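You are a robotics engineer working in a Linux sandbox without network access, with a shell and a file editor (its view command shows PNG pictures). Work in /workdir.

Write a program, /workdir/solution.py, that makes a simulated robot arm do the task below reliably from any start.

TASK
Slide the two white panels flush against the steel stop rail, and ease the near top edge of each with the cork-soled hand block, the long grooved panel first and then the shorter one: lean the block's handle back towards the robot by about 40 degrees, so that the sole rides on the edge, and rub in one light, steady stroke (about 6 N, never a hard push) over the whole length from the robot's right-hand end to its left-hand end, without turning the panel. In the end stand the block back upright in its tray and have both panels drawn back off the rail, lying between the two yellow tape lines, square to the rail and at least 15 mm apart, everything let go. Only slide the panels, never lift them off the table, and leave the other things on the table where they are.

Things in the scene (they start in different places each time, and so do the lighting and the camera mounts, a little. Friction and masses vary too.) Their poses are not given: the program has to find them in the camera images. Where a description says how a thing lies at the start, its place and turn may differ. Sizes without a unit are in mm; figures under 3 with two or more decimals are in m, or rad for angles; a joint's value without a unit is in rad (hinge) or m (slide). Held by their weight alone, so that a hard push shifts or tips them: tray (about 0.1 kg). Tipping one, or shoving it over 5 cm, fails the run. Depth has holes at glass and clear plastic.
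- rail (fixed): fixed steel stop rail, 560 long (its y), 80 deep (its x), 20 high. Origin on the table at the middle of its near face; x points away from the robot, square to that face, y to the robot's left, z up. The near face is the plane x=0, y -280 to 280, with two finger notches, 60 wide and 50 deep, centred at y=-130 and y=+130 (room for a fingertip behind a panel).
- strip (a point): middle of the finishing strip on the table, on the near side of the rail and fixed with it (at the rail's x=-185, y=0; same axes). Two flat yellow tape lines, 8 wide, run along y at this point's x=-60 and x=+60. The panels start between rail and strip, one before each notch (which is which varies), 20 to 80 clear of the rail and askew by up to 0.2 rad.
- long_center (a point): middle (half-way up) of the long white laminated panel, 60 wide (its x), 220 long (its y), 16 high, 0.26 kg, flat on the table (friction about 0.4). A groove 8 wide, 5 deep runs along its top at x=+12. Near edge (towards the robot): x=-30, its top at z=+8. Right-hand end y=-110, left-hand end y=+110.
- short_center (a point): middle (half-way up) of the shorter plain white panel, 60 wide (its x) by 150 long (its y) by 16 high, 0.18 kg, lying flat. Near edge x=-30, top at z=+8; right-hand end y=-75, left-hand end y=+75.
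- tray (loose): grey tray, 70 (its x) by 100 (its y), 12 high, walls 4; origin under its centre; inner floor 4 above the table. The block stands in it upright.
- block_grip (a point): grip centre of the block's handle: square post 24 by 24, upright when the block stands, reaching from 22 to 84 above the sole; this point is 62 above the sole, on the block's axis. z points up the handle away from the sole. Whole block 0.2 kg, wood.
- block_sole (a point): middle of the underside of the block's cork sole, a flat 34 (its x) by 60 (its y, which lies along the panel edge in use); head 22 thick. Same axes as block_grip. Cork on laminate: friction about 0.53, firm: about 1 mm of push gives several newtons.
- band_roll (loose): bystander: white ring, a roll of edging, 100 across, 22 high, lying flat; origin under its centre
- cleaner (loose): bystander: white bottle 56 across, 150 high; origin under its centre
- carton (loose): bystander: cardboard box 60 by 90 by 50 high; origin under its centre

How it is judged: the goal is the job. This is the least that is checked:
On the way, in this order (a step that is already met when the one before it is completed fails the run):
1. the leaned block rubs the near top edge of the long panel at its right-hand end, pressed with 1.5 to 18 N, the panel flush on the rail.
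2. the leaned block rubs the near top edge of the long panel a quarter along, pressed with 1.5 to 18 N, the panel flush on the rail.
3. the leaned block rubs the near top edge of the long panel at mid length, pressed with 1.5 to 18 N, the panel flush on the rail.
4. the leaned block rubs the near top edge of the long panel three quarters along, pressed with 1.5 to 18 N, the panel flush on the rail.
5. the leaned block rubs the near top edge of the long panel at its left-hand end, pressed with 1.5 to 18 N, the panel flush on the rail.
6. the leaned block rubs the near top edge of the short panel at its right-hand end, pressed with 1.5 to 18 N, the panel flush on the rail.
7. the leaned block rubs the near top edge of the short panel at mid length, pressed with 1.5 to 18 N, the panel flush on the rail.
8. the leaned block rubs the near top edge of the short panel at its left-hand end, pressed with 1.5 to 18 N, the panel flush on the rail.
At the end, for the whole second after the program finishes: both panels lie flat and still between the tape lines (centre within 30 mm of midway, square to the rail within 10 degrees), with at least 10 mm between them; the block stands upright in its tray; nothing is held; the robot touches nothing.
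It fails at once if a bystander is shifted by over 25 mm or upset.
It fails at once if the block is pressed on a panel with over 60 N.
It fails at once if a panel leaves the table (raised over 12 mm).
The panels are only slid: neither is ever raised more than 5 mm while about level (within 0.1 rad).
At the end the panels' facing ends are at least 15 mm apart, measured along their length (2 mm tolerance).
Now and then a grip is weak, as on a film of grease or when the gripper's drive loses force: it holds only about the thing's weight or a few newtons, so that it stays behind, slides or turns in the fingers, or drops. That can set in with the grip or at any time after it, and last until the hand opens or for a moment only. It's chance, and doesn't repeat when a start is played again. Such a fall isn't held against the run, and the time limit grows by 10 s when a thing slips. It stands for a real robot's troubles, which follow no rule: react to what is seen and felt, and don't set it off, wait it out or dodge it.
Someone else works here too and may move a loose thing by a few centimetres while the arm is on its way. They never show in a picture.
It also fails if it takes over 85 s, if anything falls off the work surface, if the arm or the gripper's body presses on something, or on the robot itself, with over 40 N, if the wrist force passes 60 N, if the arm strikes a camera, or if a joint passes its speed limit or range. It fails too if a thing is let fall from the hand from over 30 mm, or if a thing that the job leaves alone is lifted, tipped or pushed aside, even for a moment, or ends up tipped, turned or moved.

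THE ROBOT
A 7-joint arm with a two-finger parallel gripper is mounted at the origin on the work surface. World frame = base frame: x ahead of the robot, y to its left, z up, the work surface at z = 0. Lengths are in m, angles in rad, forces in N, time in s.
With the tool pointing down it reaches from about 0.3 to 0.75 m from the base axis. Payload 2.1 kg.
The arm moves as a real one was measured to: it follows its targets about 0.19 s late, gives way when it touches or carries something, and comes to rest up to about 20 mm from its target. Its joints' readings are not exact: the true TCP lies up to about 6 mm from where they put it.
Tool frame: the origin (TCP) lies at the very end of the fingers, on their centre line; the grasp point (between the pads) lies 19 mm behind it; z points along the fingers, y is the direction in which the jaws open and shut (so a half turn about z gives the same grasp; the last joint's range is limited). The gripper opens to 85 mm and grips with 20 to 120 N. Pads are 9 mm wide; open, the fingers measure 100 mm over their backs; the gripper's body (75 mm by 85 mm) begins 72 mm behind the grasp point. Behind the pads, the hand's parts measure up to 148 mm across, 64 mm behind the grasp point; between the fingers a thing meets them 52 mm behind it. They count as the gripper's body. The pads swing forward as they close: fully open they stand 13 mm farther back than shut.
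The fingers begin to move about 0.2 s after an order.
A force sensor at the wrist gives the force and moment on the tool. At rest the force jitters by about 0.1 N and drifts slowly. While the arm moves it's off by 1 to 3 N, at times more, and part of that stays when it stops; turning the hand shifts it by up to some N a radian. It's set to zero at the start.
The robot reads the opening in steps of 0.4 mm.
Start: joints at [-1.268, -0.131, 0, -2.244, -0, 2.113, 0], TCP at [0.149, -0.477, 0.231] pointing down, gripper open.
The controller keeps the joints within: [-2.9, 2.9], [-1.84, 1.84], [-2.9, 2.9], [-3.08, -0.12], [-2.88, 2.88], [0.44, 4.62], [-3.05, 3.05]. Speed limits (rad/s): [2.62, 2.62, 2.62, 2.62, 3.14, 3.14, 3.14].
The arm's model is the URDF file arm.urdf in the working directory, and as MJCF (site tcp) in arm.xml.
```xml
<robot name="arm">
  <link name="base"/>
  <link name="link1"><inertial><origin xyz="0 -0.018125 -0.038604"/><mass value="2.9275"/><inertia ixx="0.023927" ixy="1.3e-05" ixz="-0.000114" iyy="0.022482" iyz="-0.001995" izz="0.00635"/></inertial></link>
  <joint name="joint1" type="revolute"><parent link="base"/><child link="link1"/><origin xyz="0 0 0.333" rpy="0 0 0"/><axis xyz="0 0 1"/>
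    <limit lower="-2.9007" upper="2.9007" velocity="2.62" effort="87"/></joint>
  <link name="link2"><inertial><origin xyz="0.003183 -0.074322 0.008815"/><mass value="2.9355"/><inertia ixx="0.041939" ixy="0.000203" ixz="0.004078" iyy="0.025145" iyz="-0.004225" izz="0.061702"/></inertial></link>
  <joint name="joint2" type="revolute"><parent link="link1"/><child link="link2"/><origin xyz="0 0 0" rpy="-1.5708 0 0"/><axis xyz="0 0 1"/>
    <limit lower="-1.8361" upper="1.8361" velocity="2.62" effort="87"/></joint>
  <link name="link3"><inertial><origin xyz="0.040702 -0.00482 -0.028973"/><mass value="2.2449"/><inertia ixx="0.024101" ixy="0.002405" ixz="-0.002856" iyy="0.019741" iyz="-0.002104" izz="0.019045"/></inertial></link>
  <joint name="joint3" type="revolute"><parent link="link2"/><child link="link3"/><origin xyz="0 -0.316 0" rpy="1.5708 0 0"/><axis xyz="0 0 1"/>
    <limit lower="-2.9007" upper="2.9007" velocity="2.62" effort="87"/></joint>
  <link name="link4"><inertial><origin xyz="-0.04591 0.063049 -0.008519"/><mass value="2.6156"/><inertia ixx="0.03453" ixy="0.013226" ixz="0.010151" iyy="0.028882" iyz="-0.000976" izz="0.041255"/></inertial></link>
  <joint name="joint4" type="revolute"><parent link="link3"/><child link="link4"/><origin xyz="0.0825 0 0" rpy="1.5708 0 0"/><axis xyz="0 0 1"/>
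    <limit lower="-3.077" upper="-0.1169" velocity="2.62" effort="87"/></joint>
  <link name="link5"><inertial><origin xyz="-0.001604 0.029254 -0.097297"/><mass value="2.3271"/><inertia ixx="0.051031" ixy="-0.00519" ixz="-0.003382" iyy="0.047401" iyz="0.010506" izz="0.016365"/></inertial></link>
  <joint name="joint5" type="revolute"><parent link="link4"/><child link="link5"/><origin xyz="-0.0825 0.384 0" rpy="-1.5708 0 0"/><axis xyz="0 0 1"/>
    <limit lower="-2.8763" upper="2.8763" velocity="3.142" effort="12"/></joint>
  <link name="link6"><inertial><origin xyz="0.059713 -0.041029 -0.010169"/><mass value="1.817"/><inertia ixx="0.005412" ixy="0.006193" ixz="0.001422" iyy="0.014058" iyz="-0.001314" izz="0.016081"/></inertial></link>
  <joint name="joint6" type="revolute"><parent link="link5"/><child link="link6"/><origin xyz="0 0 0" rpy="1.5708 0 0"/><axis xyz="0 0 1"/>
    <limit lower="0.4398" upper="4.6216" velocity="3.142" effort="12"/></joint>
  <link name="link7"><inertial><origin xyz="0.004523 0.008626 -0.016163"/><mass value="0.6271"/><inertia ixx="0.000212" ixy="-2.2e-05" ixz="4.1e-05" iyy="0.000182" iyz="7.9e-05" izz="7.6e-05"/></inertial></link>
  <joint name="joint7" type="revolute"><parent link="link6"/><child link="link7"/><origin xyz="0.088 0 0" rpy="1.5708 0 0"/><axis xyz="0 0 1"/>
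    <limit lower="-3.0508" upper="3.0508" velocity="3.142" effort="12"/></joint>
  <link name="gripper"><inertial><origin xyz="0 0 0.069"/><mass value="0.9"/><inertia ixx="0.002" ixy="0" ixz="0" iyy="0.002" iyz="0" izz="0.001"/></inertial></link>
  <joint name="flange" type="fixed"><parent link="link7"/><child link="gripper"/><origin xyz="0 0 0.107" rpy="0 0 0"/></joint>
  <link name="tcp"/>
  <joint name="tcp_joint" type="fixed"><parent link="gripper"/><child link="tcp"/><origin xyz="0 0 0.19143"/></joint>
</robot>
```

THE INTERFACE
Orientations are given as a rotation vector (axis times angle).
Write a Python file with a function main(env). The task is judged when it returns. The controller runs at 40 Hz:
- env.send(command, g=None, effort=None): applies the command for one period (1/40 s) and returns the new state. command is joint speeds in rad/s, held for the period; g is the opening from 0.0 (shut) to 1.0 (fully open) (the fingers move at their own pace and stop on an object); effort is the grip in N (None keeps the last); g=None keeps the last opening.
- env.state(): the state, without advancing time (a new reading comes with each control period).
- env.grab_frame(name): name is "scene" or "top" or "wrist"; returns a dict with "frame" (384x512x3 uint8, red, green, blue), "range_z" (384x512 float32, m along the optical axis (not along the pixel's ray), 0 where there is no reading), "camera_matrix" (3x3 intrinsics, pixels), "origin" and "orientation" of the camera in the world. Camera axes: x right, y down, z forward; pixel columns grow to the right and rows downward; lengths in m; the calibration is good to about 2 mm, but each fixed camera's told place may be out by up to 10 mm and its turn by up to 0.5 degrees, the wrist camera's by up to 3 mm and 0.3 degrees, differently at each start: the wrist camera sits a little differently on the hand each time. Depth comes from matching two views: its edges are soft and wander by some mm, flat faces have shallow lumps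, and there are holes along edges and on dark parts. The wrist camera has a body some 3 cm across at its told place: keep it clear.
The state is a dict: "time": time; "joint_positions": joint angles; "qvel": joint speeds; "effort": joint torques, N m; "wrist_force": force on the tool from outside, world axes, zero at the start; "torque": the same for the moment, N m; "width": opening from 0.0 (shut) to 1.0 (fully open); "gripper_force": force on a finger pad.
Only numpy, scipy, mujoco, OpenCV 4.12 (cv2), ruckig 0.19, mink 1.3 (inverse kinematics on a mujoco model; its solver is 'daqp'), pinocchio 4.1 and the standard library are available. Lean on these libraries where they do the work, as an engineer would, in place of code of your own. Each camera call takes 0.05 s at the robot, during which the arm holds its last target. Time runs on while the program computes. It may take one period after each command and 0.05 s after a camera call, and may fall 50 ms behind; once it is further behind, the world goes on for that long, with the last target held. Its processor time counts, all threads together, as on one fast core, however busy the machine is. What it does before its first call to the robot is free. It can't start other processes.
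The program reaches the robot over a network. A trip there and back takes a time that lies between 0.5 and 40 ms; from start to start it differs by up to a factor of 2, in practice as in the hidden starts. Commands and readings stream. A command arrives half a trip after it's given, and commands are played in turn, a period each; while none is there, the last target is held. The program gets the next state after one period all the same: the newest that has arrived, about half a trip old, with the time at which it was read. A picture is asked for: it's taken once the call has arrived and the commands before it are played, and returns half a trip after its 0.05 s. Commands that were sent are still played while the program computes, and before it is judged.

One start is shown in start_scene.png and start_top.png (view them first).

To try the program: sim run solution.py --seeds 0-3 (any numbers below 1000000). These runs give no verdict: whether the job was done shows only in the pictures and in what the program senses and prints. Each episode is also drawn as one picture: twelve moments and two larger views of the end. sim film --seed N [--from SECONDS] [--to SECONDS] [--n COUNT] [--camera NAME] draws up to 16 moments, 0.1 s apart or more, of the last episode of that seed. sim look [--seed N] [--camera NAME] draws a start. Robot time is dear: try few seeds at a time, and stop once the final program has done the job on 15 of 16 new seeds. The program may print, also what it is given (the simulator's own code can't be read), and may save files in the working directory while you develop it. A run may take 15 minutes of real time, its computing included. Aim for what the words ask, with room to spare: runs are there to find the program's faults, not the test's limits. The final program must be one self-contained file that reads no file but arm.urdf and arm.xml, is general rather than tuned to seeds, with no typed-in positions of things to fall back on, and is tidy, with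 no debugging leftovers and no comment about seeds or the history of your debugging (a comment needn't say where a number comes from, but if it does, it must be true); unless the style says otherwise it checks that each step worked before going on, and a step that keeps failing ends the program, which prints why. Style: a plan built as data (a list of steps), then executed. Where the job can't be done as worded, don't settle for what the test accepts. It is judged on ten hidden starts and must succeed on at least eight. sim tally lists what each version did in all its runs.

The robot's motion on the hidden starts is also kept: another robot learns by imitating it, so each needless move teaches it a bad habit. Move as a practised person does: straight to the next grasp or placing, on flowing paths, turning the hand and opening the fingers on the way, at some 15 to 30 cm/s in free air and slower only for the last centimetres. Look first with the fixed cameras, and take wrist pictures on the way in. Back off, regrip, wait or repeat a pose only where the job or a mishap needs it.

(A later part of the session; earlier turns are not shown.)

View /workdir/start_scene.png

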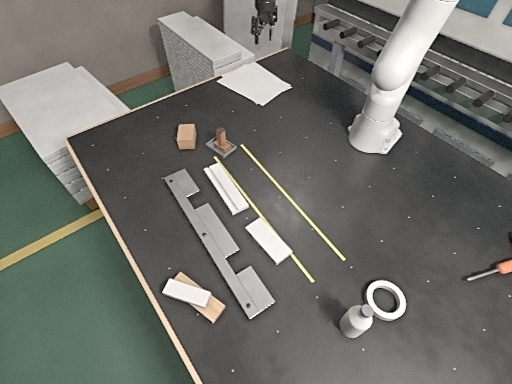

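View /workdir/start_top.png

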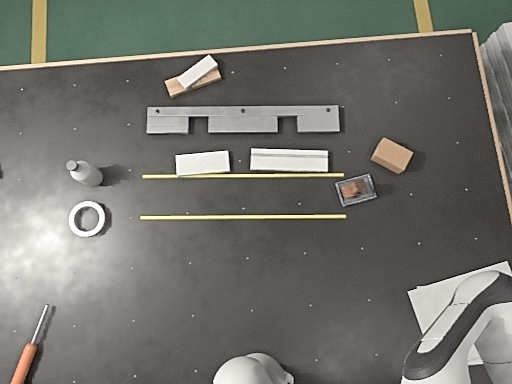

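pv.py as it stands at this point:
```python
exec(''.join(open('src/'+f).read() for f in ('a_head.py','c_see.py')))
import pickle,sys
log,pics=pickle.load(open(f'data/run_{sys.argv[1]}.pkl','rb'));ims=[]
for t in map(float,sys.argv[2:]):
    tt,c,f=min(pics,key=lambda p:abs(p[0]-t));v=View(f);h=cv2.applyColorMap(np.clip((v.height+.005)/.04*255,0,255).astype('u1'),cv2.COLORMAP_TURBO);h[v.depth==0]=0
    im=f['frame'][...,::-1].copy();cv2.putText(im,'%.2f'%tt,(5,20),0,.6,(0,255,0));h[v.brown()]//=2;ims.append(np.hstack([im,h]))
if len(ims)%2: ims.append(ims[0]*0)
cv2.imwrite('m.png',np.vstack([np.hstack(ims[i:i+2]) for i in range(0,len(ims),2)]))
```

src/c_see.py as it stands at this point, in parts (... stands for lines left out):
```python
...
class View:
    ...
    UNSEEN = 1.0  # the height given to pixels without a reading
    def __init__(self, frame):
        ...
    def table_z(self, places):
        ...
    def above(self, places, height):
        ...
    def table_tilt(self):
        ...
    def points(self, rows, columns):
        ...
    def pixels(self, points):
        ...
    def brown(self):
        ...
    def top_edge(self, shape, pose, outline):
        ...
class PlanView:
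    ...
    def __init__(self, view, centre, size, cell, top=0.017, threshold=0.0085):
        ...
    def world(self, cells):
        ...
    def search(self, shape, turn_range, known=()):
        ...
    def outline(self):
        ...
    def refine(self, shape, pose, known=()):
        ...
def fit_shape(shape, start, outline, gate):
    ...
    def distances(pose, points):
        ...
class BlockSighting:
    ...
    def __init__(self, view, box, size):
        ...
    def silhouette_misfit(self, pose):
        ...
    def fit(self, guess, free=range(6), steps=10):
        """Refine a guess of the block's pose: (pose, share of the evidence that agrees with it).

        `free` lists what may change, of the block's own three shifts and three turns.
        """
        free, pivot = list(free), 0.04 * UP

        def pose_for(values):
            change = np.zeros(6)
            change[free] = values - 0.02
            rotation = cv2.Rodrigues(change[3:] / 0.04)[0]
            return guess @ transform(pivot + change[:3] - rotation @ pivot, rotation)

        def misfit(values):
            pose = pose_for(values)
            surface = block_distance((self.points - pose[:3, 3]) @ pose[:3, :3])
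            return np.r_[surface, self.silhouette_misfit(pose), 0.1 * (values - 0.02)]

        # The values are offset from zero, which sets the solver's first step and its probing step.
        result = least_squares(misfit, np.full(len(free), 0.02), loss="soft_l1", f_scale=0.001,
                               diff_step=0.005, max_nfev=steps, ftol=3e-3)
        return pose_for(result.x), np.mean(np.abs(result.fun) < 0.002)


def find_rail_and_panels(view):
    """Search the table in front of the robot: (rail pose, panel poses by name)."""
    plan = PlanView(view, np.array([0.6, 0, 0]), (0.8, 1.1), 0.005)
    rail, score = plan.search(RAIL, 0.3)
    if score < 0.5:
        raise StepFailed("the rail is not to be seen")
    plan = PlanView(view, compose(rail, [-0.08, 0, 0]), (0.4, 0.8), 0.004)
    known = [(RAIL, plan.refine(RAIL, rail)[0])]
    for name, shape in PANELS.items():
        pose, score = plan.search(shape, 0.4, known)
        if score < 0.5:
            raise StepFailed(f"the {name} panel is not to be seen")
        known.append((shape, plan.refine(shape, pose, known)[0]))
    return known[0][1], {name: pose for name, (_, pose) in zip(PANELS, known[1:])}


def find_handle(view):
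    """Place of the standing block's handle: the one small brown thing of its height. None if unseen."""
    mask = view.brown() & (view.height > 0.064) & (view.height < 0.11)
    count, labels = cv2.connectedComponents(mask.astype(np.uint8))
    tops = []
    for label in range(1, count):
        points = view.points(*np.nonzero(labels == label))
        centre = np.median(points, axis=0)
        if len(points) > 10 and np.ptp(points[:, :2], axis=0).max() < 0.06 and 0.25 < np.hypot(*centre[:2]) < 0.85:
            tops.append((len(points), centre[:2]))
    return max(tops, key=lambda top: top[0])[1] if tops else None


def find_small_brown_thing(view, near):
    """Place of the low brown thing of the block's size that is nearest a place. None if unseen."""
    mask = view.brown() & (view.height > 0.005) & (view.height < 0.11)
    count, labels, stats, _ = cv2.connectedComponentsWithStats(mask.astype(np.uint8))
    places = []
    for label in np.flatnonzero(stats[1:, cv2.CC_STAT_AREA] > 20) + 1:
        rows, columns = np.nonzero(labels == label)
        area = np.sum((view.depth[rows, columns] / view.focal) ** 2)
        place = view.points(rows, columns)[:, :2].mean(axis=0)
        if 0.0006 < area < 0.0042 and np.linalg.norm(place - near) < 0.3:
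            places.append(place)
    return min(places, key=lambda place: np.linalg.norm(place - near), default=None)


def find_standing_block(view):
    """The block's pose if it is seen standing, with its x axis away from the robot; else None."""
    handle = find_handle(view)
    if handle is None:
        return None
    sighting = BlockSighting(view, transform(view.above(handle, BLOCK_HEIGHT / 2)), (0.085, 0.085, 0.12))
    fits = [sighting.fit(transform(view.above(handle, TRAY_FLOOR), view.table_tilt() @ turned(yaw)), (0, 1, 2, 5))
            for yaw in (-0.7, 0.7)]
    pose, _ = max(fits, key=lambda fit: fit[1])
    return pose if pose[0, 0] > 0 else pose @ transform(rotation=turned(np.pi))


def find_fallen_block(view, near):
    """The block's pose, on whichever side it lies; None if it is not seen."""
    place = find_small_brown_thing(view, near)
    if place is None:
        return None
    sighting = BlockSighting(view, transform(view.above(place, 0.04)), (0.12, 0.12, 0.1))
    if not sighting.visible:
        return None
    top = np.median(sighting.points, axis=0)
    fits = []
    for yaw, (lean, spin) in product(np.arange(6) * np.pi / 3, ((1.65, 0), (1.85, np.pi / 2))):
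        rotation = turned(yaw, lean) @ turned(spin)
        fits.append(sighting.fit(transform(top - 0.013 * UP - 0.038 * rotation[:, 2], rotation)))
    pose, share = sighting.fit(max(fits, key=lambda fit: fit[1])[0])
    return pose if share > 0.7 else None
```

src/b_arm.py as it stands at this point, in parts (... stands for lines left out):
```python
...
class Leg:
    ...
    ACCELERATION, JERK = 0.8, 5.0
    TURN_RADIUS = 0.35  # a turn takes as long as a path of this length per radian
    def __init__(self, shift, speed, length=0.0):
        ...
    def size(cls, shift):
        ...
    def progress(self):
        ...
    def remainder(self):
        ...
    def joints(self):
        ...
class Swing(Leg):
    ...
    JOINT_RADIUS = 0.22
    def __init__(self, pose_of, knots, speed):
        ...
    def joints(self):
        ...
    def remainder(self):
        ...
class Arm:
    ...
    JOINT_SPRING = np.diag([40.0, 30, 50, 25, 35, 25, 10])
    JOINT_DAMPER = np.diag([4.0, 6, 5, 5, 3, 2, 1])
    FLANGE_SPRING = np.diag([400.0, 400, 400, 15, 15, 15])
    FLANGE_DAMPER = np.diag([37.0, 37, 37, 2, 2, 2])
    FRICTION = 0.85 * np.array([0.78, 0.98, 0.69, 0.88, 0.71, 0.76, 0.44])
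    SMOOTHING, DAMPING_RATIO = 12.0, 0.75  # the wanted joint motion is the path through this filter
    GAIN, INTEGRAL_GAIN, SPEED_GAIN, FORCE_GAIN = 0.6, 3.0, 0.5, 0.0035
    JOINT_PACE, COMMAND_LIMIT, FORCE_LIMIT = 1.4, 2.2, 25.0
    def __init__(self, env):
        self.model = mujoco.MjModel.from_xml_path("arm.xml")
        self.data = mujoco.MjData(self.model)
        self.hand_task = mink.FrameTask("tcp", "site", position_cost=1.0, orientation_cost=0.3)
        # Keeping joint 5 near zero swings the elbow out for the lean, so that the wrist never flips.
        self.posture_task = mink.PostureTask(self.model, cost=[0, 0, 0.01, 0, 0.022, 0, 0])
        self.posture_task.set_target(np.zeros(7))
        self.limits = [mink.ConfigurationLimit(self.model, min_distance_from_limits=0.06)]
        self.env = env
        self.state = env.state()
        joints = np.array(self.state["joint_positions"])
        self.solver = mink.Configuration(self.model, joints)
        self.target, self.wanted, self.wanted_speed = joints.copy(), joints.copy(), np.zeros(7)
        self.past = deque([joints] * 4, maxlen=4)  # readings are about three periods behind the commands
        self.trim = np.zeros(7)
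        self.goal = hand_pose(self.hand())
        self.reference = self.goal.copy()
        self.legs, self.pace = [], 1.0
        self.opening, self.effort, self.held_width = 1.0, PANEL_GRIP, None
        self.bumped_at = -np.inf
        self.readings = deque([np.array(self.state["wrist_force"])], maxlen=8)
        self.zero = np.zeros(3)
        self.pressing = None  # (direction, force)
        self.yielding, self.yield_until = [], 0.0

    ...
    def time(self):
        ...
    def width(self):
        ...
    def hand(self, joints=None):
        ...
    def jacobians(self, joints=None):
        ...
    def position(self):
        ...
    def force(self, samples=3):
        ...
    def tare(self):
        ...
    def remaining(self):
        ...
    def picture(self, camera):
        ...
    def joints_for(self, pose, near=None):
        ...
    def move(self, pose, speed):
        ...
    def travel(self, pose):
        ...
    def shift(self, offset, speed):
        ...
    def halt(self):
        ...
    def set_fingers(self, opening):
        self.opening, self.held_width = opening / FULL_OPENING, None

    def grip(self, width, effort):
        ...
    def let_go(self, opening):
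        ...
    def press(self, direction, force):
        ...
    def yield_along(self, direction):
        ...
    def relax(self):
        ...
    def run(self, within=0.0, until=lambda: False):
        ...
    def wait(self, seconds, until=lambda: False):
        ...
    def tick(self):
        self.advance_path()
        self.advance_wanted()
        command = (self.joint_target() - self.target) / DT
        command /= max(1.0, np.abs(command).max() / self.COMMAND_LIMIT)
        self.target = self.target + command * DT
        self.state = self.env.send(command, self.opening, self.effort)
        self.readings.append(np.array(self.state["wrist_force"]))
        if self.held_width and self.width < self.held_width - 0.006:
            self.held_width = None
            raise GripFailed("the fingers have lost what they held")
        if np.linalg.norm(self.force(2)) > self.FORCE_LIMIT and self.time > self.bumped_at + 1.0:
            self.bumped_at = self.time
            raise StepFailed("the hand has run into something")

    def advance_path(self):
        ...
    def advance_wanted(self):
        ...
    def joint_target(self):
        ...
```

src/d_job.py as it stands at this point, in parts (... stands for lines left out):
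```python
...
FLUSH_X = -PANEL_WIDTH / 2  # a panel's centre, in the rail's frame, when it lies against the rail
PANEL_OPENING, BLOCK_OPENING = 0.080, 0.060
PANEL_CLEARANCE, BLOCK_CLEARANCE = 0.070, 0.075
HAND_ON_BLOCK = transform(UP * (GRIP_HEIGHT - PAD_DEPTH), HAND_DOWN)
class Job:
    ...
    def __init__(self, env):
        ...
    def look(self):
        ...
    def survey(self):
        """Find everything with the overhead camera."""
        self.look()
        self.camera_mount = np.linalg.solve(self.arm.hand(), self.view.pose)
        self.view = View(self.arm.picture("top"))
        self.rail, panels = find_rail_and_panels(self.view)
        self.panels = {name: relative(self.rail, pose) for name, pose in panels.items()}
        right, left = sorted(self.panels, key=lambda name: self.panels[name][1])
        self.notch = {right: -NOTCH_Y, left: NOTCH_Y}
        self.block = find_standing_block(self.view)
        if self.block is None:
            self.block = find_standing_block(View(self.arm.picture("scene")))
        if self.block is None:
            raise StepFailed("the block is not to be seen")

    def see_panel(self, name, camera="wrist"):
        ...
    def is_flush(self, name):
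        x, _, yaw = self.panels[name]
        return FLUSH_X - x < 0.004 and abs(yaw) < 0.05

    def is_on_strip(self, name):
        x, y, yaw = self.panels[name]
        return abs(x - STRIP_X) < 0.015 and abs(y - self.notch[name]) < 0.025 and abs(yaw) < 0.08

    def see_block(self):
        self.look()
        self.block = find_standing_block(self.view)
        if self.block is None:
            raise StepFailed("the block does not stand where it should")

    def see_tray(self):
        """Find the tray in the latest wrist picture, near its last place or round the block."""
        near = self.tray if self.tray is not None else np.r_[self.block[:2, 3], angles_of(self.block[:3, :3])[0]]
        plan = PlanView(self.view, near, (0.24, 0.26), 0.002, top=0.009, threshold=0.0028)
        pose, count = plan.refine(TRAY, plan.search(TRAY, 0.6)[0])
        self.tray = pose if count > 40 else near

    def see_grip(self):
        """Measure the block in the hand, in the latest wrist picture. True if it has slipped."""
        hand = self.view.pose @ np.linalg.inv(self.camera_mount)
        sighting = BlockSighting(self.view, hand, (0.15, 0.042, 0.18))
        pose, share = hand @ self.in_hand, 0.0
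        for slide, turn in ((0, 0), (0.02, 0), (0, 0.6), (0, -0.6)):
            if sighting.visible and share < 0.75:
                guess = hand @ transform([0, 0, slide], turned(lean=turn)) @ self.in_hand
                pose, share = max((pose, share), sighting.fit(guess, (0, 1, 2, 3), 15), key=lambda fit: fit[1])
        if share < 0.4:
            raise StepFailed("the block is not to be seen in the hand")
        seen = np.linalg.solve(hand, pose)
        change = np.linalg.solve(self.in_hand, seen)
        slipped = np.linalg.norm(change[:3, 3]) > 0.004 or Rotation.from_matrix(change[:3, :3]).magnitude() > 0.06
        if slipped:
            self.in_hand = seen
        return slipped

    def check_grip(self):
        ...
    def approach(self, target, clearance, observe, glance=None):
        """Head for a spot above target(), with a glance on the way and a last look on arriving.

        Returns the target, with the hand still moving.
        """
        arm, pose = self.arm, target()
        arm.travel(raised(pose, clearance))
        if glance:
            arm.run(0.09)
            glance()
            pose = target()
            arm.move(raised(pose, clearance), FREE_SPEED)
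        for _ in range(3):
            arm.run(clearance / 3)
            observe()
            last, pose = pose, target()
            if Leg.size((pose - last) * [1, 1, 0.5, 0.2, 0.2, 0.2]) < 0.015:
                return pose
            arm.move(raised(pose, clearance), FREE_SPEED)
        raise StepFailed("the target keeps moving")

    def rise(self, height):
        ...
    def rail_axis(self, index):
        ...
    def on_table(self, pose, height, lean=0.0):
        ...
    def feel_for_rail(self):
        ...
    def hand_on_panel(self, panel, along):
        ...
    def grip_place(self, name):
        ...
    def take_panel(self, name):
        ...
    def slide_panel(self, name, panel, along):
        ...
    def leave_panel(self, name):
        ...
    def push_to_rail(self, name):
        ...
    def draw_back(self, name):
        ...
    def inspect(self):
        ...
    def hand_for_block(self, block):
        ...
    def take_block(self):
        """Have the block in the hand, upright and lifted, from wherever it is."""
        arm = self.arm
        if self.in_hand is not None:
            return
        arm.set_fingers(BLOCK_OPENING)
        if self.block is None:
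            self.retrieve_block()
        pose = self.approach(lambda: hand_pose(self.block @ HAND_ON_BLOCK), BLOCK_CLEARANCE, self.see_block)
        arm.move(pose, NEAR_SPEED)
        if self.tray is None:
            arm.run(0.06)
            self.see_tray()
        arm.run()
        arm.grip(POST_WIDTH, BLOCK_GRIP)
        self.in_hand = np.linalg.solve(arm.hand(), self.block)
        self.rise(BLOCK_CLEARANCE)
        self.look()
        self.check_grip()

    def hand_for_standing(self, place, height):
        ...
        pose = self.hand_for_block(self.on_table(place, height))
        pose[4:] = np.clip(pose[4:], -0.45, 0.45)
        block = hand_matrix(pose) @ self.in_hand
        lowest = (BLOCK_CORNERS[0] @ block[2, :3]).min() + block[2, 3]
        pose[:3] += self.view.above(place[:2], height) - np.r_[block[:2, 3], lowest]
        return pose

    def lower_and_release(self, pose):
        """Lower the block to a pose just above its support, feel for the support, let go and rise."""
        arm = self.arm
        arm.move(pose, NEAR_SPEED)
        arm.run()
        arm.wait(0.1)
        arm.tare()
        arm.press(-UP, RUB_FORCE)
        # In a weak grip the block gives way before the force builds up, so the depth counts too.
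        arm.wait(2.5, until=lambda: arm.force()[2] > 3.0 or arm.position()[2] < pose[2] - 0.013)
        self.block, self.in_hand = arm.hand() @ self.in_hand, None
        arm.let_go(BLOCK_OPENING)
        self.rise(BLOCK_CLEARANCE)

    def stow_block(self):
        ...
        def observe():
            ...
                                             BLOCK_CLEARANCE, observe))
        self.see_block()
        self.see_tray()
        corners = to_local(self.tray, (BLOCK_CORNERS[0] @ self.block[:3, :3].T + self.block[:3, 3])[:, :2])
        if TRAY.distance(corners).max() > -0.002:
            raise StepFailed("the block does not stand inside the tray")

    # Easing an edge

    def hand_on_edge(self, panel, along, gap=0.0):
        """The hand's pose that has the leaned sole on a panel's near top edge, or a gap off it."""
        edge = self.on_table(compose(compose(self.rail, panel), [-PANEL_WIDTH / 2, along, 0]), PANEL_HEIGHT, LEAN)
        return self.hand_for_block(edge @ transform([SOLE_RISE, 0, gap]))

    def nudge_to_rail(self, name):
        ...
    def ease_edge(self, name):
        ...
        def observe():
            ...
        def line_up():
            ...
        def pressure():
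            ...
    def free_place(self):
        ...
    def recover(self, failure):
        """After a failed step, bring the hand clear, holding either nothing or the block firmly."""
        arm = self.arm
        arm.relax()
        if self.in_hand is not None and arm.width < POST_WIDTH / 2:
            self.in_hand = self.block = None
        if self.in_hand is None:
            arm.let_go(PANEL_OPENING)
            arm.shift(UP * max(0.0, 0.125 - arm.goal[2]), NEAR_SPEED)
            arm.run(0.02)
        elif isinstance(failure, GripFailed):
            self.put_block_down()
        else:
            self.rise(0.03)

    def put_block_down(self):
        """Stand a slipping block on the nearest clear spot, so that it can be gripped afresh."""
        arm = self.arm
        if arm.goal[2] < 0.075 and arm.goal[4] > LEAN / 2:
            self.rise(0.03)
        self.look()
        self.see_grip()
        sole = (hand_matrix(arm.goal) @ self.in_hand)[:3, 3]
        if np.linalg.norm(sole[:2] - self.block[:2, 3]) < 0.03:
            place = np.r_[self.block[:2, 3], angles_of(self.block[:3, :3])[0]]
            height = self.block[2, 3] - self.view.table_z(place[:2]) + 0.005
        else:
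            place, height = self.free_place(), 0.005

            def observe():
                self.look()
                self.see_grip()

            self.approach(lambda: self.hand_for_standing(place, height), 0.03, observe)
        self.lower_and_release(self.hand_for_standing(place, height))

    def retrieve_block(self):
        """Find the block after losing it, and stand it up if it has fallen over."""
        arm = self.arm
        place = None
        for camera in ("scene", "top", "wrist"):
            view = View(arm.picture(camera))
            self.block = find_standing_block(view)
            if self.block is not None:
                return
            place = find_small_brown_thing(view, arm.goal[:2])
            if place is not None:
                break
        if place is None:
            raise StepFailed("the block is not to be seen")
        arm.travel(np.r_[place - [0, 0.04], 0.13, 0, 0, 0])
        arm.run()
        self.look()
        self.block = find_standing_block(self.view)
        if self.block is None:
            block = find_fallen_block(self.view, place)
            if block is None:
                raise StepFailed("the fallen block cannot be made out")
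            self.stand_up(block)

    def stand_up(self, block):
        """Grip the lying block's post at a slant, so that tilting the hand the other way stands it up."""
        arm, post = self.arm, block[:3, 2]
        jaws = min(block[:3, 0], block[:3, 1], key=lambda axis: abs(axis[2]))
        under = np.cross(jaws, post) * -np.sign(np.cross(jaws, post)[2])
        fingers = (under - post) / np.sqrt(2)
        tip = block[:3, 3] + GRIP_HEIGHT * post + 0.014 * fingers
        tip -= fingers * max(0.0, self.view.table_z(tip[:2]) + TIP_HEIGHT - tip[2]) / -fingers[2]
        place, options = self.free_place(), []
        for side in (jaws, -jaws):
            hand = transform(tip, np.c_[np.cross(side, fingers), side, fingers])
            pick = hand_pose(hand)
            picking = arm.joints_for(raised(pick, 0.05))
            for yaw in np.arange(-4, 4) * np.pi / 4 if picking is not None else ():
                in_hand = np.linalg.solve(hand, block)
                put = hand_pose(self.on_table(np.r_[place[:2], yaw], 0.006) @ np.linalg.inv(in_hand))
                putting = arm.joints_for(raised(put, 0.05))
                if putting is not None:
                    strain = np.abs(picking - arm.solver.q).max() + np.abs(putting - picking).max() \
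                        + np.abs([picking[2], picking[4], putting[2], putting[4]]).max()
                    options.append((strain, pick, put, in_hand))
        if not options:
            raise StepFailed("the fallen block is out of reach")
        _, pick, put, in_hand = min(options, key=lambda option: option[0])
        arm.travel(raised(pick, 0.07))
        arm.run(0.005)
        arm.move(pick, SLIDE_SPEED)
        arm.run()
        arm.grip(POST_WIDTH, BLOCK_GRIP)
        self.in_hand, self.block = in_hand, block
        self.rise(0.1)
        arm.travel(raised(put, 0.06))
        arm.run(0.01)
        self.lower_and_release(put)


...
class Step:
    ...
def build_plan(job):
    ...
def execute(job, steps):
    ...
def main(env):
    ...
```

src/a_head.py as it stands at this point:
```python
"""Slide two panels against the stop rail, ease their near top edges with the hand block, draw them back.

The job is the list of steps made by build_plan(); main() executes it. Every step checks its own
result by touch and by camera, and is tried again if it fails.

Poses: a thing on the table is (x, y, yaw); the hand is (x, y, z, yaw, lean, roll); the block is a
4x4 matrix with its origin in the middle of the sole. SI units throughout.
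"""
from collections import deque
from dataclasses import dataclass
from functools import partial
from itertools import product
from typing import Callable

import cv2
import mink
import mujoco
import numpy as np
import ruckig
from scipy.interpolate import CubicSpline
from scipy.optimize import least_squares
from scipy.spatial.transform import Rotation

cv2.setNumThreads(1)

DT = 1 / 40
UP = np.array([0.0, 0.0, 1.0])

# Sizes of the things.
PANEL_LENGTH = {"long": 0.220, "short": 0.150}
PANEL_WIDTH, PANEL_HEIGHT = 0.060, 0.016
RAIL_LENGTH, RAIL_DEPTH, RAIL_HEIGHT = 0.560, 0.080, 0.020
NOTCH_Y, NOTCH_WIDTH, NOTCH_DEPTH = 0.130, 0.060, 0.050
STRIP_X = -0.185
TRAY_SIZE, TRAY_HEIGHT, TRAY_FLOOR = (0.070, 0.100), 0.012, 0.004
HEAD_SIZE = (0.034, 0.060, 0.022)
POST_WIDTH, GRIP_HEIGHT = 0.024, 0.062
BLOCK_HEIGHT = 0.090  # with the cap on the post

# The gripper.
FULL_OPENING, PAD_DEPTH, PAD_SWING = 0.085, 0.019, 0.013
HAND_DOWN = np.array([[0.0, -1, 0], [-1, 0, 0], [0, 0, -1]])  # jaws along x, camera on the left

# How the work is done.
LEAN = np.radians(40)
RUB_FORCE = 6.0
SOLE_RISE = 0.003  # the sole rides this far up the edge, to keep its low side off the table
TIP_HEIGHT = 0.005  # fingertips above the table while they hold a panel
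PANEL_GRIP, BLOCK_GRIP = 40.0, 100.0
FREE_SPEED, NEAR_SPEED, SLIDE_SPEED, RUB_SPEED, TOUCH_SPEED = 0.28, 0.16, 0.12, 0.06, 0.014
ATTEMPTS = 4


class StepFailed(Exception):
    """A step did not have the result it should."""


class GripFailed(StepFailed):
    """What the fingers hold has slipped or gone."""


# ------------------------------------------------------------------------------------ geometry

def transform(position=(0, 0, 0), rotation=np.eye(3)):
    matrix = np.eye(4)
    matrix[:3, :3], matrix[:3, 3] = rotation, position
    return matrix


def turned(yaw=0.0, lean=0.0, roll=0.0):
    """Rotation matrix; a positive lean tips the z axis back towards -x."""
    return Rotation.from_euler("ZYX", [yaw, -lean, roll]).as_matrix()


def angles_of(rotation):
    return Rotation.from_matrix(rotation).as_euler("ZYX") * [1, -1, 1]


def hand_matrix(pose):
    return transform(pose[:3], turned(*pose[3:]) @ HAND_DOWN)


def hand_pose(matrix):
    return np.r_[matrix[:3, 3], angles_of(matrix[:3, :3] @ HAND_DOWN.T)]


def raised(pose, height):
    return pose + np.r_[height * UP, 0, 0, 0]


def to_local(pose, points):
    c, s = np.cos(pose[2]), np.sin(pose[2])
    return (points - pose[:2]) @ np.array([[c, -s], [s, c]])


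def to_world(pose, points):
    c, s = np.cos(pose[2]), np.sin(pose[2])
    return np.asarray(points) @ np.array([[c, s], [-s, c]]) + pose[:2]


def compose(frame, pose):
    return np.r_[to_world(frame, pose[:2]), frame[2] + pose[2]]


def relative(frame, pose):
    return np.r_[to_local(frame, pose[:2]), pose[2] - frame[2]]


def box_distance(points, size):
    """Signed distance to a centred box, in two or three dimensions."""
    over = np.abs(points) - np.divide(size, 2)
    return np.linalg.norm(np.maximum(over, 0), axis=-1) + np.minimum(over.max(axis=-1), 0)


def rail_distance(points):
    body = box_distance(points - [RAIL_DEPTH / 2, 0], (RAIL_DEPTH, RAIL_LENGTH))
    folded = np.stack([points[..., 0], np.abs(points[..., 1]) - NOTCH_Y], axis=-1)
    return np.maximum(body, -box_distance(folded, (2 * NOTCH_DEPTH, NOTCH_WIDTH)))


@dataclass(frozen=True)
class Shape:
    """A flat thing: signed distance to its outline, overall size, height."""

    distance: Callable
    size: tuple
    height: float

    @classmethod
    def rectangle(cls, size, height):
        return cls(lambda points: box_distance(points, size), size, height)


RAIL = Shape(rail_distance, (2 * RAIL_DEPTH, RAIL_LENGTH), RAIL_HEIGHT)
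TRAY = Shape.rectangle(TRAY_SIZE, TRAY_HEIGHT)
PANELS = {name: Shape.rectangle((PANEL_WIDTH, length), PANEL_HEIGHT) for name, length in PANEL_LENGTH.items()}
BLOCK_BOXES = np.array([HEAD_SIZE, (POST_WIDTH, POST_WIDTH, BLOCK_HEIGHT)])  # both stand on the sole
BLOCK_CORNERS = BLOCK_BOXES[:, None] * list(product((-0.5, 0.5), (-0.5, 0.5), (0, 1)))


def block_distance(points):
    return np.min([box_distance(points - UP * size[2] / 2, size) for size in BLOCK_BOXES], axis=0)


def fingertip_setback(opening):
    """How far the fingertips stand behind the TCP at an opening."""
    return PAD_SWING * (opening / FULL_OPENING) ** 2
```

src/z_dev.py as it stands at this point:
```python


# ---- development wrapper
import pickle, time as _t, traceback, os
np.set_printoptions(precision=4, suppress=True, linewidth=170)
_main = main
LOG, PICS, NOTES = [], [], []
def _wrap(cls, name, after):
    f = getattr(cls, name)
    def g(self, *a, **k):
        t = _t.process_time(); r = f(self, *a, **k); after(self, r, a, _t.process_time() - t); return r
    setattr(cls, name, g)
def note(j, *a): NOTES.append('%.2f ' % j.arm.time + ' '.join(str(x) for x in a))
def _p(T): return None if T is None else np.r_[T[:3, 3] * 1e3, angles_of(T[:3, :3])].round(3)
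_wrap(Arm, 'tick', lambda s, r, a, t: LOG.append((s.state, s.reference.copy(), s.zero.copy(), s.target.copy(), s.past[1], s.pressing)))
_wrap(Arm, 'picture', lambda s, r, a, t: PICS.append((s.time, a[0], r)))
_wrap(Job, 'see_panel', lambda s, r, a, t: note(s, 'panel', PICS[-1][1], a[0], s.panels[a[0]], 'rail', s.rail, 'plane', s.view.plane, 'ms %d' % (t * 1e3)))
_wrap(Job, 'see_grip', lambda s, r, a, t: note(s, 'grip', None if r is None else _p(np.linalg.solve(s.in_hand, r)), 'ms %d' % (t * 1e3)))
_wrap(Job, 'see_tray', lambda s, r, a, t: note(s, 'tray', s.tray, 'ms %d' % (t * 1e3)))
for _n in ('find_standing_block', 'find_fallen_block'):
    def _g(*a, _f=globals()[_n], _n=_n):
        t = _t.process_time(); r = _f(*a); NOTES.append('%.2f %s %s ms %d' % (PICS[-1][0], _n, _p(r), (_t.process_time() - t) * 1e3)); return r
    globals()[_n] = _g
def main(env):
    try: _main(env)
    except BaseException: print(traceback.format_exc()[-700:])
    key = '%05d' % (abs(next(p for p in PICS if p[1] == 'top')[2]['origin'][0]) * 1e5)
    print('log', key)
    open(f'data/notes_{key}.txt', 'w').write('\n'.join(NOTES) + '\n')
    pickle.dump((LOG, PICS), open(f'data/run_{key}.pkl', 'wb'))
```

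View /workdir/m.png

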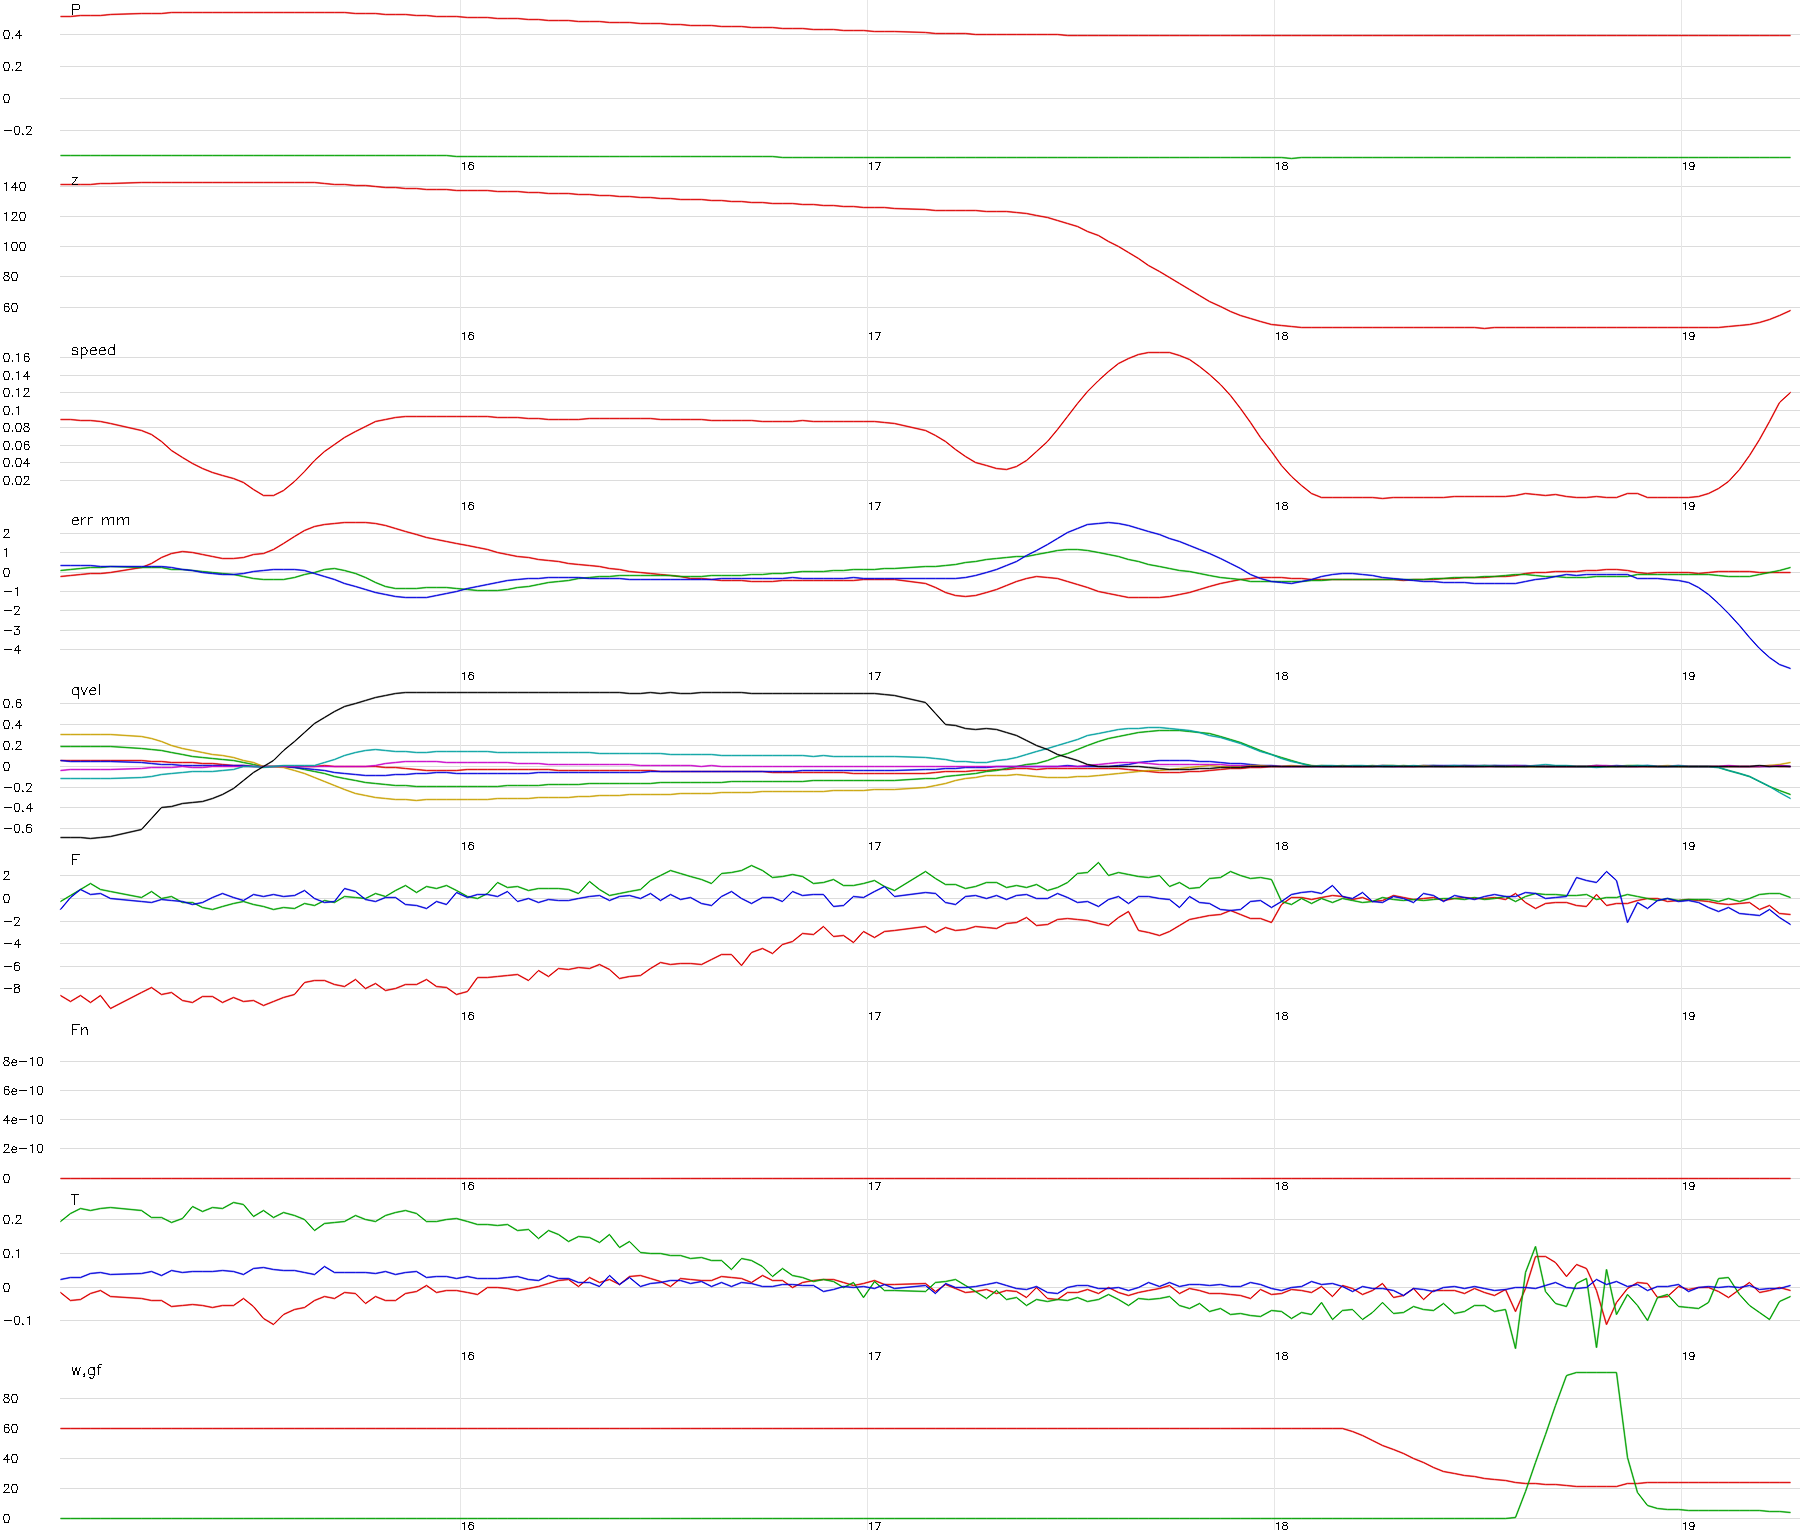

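```bash
cd /workdir; python pv.py 27366 13.34 19.4
```

View /workdir/m.png

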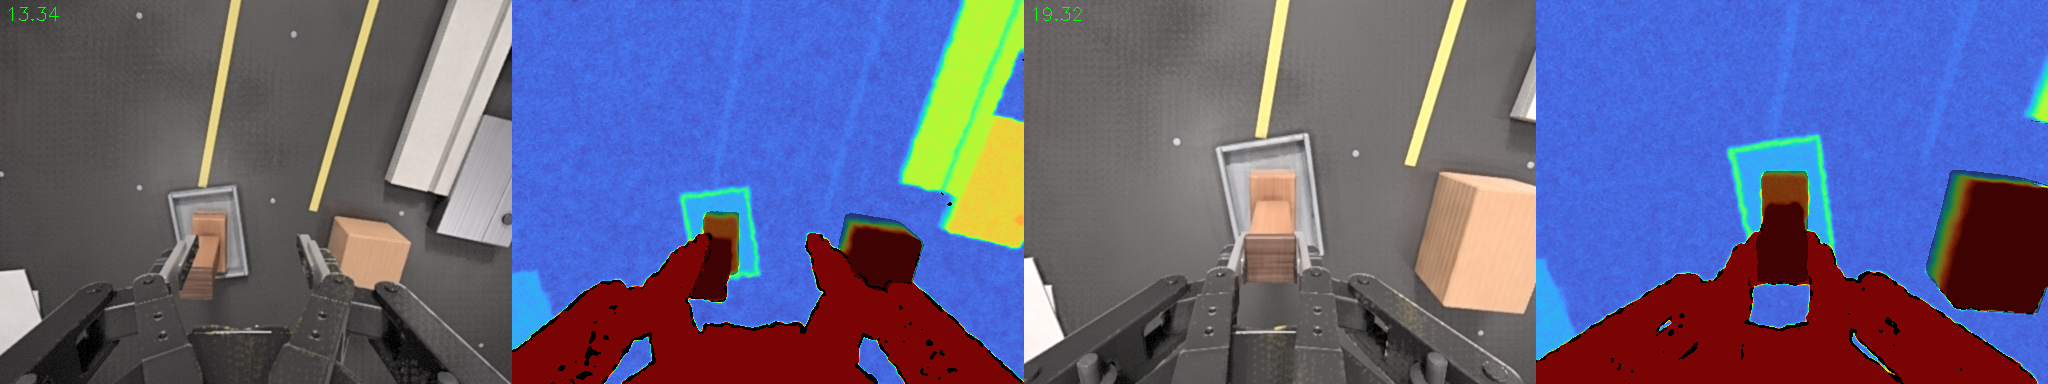

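```bash
cd /workdir; cat > ed.py <<'E'
def sub(f,a,b):
    f='src/'+f;s=open(f).read();assert s.count(a)==1,(s.count(a),a);open(f,'w').write(s.replace(a,b))
def cut(f,a,b,new):
    f='src/'+f;s=open(f).read();i=s.index(a);j=s.index(b,i);open(f,'w').write(s[:i]+new+s[j:])
E
python - <<'E'
from ed import *
cut('c_see.py','def find_handle','def find_small_brown','''def brown_patches(view, lowest, highest):
    """(place, area) of each connected brown patch between two heights, the largest first."""
    mask = (view.brown() & (view.height > lowest) & (view.height < highest)).astype(np.uint8)
    mask = cv2.morphologyEx(mask, cv2.MORPH_OPEN, np.ones((3, 3), np.uint8))
    count, labels = cv2.connectedComponents(mask)
    rows, columns = np.nonzero(mask)
    points, labels, areas = view.points(rows, columns), labels[rows, columns], (view.depth[rows, columns] / view.focal) ** 2
    patches = [(np.median(points[labels == label, :2], axis=0), areas[labels == label].sum())
               for label in range(1, count)]
    return sorted((patch for patch in patches if 0.25 < np.linalg.norm(patch[0]) < 0.85), key=lambda patch: -patch[1])


''')
cut('c_see.py','def find_small_brown','def find_fallen','''def find_small_brown_thing(view, near):
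    """Place of the brown thing of the block's size that is nearest a place. None if there is none."""
    places = [place for place, area in brown_patches(view, 0.005, 0.11)
              if 0.0006 < area < 0.0042 and np.linalg.norm(place - near) < 0.3]
    return min(places, key=lambda place: np.linalg.norm(place - near), default=None)


def find_standing_block(view):
    """The block's pose if it is seen standing, with its x axis away from the robot; else None.

    Its handle is the only small brown thing that reaches so high.
    """
    for place, area in brown_patches(view, 0.066, 0.11)[:2]:
        if not 0.00012 < area < 0.002:
            continue
        sighting = BlockSighting(view, transform(view.above(place, BLOCK_HEIGHT / 2)), (0.085, 0.085, 0.12))
        fits = [sighting.fit(transform(view.above(place, TRAY_FLOOR), view.table_tilt() @ turned(yaw)), (0, 1, 2, 5))
                for yaw in (-0.7, 0.7)]
        pose, share = max(fits, key=lambda fit: fit[1])
        if share > 0.6:
            return pose if pose[0, 0] > 0 else pose @ transform(rotation=turned(np.pi))
    return None


''')
sub('c_see.py',"return pose_for(result.x), np.mean(np.abs(result.fun) < 0.002)","tolerance = max(0.002, 0.005 * np.linalg.norm(guess[:3, 3] - self.view.origin))\n        return pose_for(result.x), np.mean(np.abs(result.fun) < tolerance)")
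sub('b_arm.py','''        if np.linalg.norm(self.force(2))''','''        if self.needs_firm_grip and self.state["gripper_force"] < 0.25 * self.effort:
            self.needs_firm_grip = False
            raise GripFailed("the grip has gone weak")
        if np.linalg.norm(self.force(2))''')
sub('b_arm.py',"        self.bumped_at = -np.inf\n","        self.needs_firm_grip, self.bumped_at = False, -np.inf\n")
sub('b_arm.py',"self.opening, self.held_width = opening / FULL_OPENING, None","self.opening, self.held_width, self.needs_firm_grip = opening / FULL_OPENING, None, False")
cut('d_job.py','        for _ in range(3):\n            arm.run(clearance','            last, pose','''        for attempt in range(3):
            arm.run(clearance / 3)
            try:
                observe()
            except NotSeen:
                if attempt:
                    raise
                arm.run()
                continue
''')
s=open('src/d_job.py').read()
s=s.replace('StepFailed(f"the {name} panel is not to be seen','NotSeen(f"the {name} panel is not to be seen').replace('StepFailed("the block is not to be seen','NotSeen("the block is not to be seen')
open('src/d_job.py','w').write(s)
sub('a_head.py','class GripFailed','''class NotSeen(StepFailed):
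    """A thing could not be made out in a picture."""


class GripFailed''')
cut('d_job.py','    def see_block','    def see_tray','''    def see_block(self):
        self.look()
        block = find_standing_block(self.view)
        if block is None:
            raise BlockMissing("the block does not stand where it should")
        self.block = block

''')
sub('a_head.py','class GripFailed','''class BlockMissing(NotSeen):
    """The block was not found standing where it was expected."""


class GripFailed''')
cut('d_job.py','        pose = self.approach(lambda: hand_pose(self.block @','        if self.tray is None','''
        def target():
            return hand_pose(self.block @ HAND_ON_BLOCK)

        if np.linalg.norm(target()[:3] - arm.goal[:3]) < 0.04:  # the open fingers are still round the post
            self.see_block()
        else:
            self.approach(target, BLOCK_CLEARANCE, self.see_block)
        arm.move(target(), NEAR_SPEED)
''')
sub('d_job.py','''        self.in_hand = np.linalg.solve(arm.hand(), self.block)
''','''        self.in_hand, arm.needs_firm_grip = np.linalg.solve(arm.hand(), self.block), True
''')
cut('d_job.py','    def lower_and_release','    # Easing an edge','''    def lower_block(self, pose):
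        """Lower the block to a pose just above its support, and feel for the support."""
        arm = self.arm
        arm.needs_firm_grip = False
        arm.move(pose, NEAR_SPEED)
        arm.run()
        arm.wait(0.1)
        arm.tare()
        arm.press(-UP, RUB_FORCE)
        # In a weak grip the block gives way before the force builds up, so the depth counts too.
        arm.wait(2.5, until=lambda: arm.force()[2] > 3.0 or arm.position()[2] < pose[2] - 0.013)

    def release_block(self):
        self.block, self.in_hand = self.arm.hand() @ self.in_hand, None
        self.arm.let_go(BLOCK_OPENING)

    def is_in_tray(self):
        corners = BLOCK_CORNERS[0] @ self.block[:3, :3].T + self.block[:3, 3]
        return TRAY.distance(to_local(self.tray, corners[:, :2])).max() < -0.002

    def carry_block_to(self, place, height):
        """Stand the block at place(), watching the tray and the grip on the way in."""
        def observe():
            self.look()
            self.see_grip()
            if np.linalg.norm(self.tray[:2] - self.arm.goal[:2]) < 0.08:
                self.see_tray()

        clearance = BLOCK_CLEARANCE if height else 0.03
        self.lower_block(self.approach(lambda: self.hand_for_standing(place(), height + 0.005), clearance, observe))
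        self.release_block()

    def stow_block(self):
        if self.in_hand is not None or self.block is None or not self.is_in_tray():
            self.take_block()
            if self.arm.goal[4] > LEAN / 2:
                self.rise(0.03)
            self.carry_block_to(lambda: self.tray, TRAY_FLOOR)
        self.rise(max(0.01, self.block[2, 3] + BLOCK_HEIGHT + 0.03 - self.arm.goal[2]))
        self.see_block()
        self.see_tray()
        if not self.is_in_tray():
            raise StepFailed("the block does not stand inside the tray")

''')
sub('d_job.py',"            self.in_hand = self.block = None\n","            self.in_hand = self.block = None\n        if isinstance(failure, BlockMissing):\n            self.block = None\n")
sub('d_job.py',"        elif isinstance(failure, GripFailed):","        elif isinstance(failure, (GripFailed, NotSeen)):")
cut('d_job.py','    def put_block_down','    def retrieve_block','''    def put_block_down(self):
        """Stand a slipping block on the nearest clear spot, so that it can be gripped afresh."""
        arm = self.arm
        arm.needs_firm_grip = False
        if arm.goal[2] < 0.075 and arm.goal[4] > LEAN / 2:
            self.rise(0.03)
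        self.look()
        try:
            self.see_grip()
        except NotSeen:
            pass  # go by the last grip seen: the touch-down is felt for in any case
        lifted = (arm.hand() @ self.in_hand)[:3, 3] - self.block[:3, 3]
        if np.linalg.norm(lifted[:2]) < 0.015:
            if lifted[2] > 0.003:
                self.lower_block(raised(self.hand_for_block(self.block), 0.003))
            self.release_block()
        elif np.linalg.norm(self.tray[:2] - arm.goal[:2]) < 0.15 and arm.goal[2] > 0.09:
            self.carry_block_to(lambda: self.tray, TRAY_FLOOR)
        else:
            place = self.free_place()
            self.carry_block_to(lambda: place, 0.0)

''')
sub('d_job.py',"        self.lower_and_release(put)\n","        self.lower_block(put)\n        self.release_block()\n        self.rise(BLOCK_CLEARANCE)\n")
sub('z_dev.py',"_wrap(Job, 'see_grip', lambda s, r, a, t: note(s, 'grip', None if r is None else _p(np.linalg.solve(s.in_hand, r)), 'ms %d' % (t * 1e3)))","""_wrap(BlockSighting, 'fit', lambda s, r, a, t: FITS.append((a[0], r)))
FITS = []
_wrap(Job, 'see_grip', lambda s, r, a, t: note(s, 'grip', r, _p(np.linalg.solve(FITS[-1][0], FITS[-1][1][0])), FITS[-1][1][1], 'ms %d' % (t * 1e3)))""")
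sub('z_dev.py',"_p(r), (_t.process_time() - t) * 1e3)); return r","(_p(r), [round(float(f[1][1]),2) for f in FITS[-2:]]), (_t.process_time() - t) * 1e3)); return r")
E
cat > t3.py <<'E'
exec(''.join(open('src/'+f).read() for f in ('a_head.py','c_see.py')).replace("        if share > 0.6:","        print('  ',area,share,len(sighting.points))\n        if share > 0.6:"))
import pickle,glob
for fn in sorted(glob.glob('data/cap*')):
    d=pickle.load(open(fn,'rb'))
    for c in ('scene','top'):
        T=find_standing_block(View(d[c]));print(c,None if T is None else (T[:3,3].round(3),angles_of(T[:3,:3])[0].round(2)))
log,pics=pickle.load(open('data/run_27366.pkl','rb'))
for t,c,f in pics[-5:]:
    T=find_standing_block(View(f));print(t,None if T is None else (T[:3,3].round(3),angles_of(T[:3,:3])[0].round(2)))
E
python t3.py
```

```text
   0.0006603017039922487 0.9145299145299145 55
scene (array([ 0.513, -0.442,  0.004]), np.float64(-0.26))
   0.0006045255234825078 1.0 82
top (array([ 0.511, -0.45 ,  0.01 ]), np.float64(-0.25))
   0.0005937607132171095 0.8877551020408163 47
scene (array([ 0.453, -0.506, -0.005]), np.float64(0.01))
   0.000613579203703773 0.968944099378882 97
top (array([ 0.443, -0.495, -0.002]), np.float64(-0.14))
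   0.0009593709065724968 0.8214285714285714 41
scene (array([ 0.539, -0.411, -0.011]), np.float64(0.22))
   0.0006901326932918363 0.9918032786885246 52
top (array([ 0.555, -0.411,  0.013]), np.float64(0.22))
   0.0006124863105317802 0.9746835443037974 36
scene (array([ 0.389, -0.364,  0.013]), np.float64(0.01))
   0.0006528482831250479 1.0 78
top (array([ 0.403, -0.364,  0.012]), np.float64(0.11))
   0.0007013158333173516 0.8867924528301887 50
scene (array([ 0.457, -0.443,  0.006]), np.float64(0.33))
   0.00071257640890781 1.0 59
top (array([ 0.454, -0.44 , -0.007]), np.float64(0.35))
   0.000942162900017679 0.8349514563106796 42
scene (array([ 0.388, -0.322,  0.013]), np.float64(-0.0))
   0.00046139345073330554 1.0 73
top (array([ 0.382, -0.316,  0.004]), np.float64(0.03))
   0.0006273505509020499 0.9083333333333333 66
scene (array([ 0.573, -0.4  ,  0.002]), np.float64(-0.68))
   0.0007629680989942138 1.0 59
top (array([ 0.561, -0.401,  0.011]), np.float64(-0.25))
   0.0006509325461189464 0.9651162790697675 32
scene (array([ 0.356, -0.44 ,  0.003]), np.float64(0.23))
   0.0007676175657007279 0.9940828402366864 97
top (array([ 0.369, -0.448,  0.004]), np.float64(0.25))
11.2917 None
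   0.000686958496705272 0.9853479853479854 185
13.3417 (array([ 0.394, -0.372,  0.004]), np.float64(0.07))
   0.0008661168671300755 0.9849056603773585 186
15.1917 (array([ 0.396, -0.37 ,  0.005]), np.float64(0.06))
   0.0007787679397753273 0.9924812030075187 193
17.1167 (array([ 0.394, -0.371,  0.004]), np.float64(0.06))
   0.0008095626133489962 0.9897959183673469 193
19.3167 (array([ 0.394, -0.371,  0.004]), np.float64(0.06))
```

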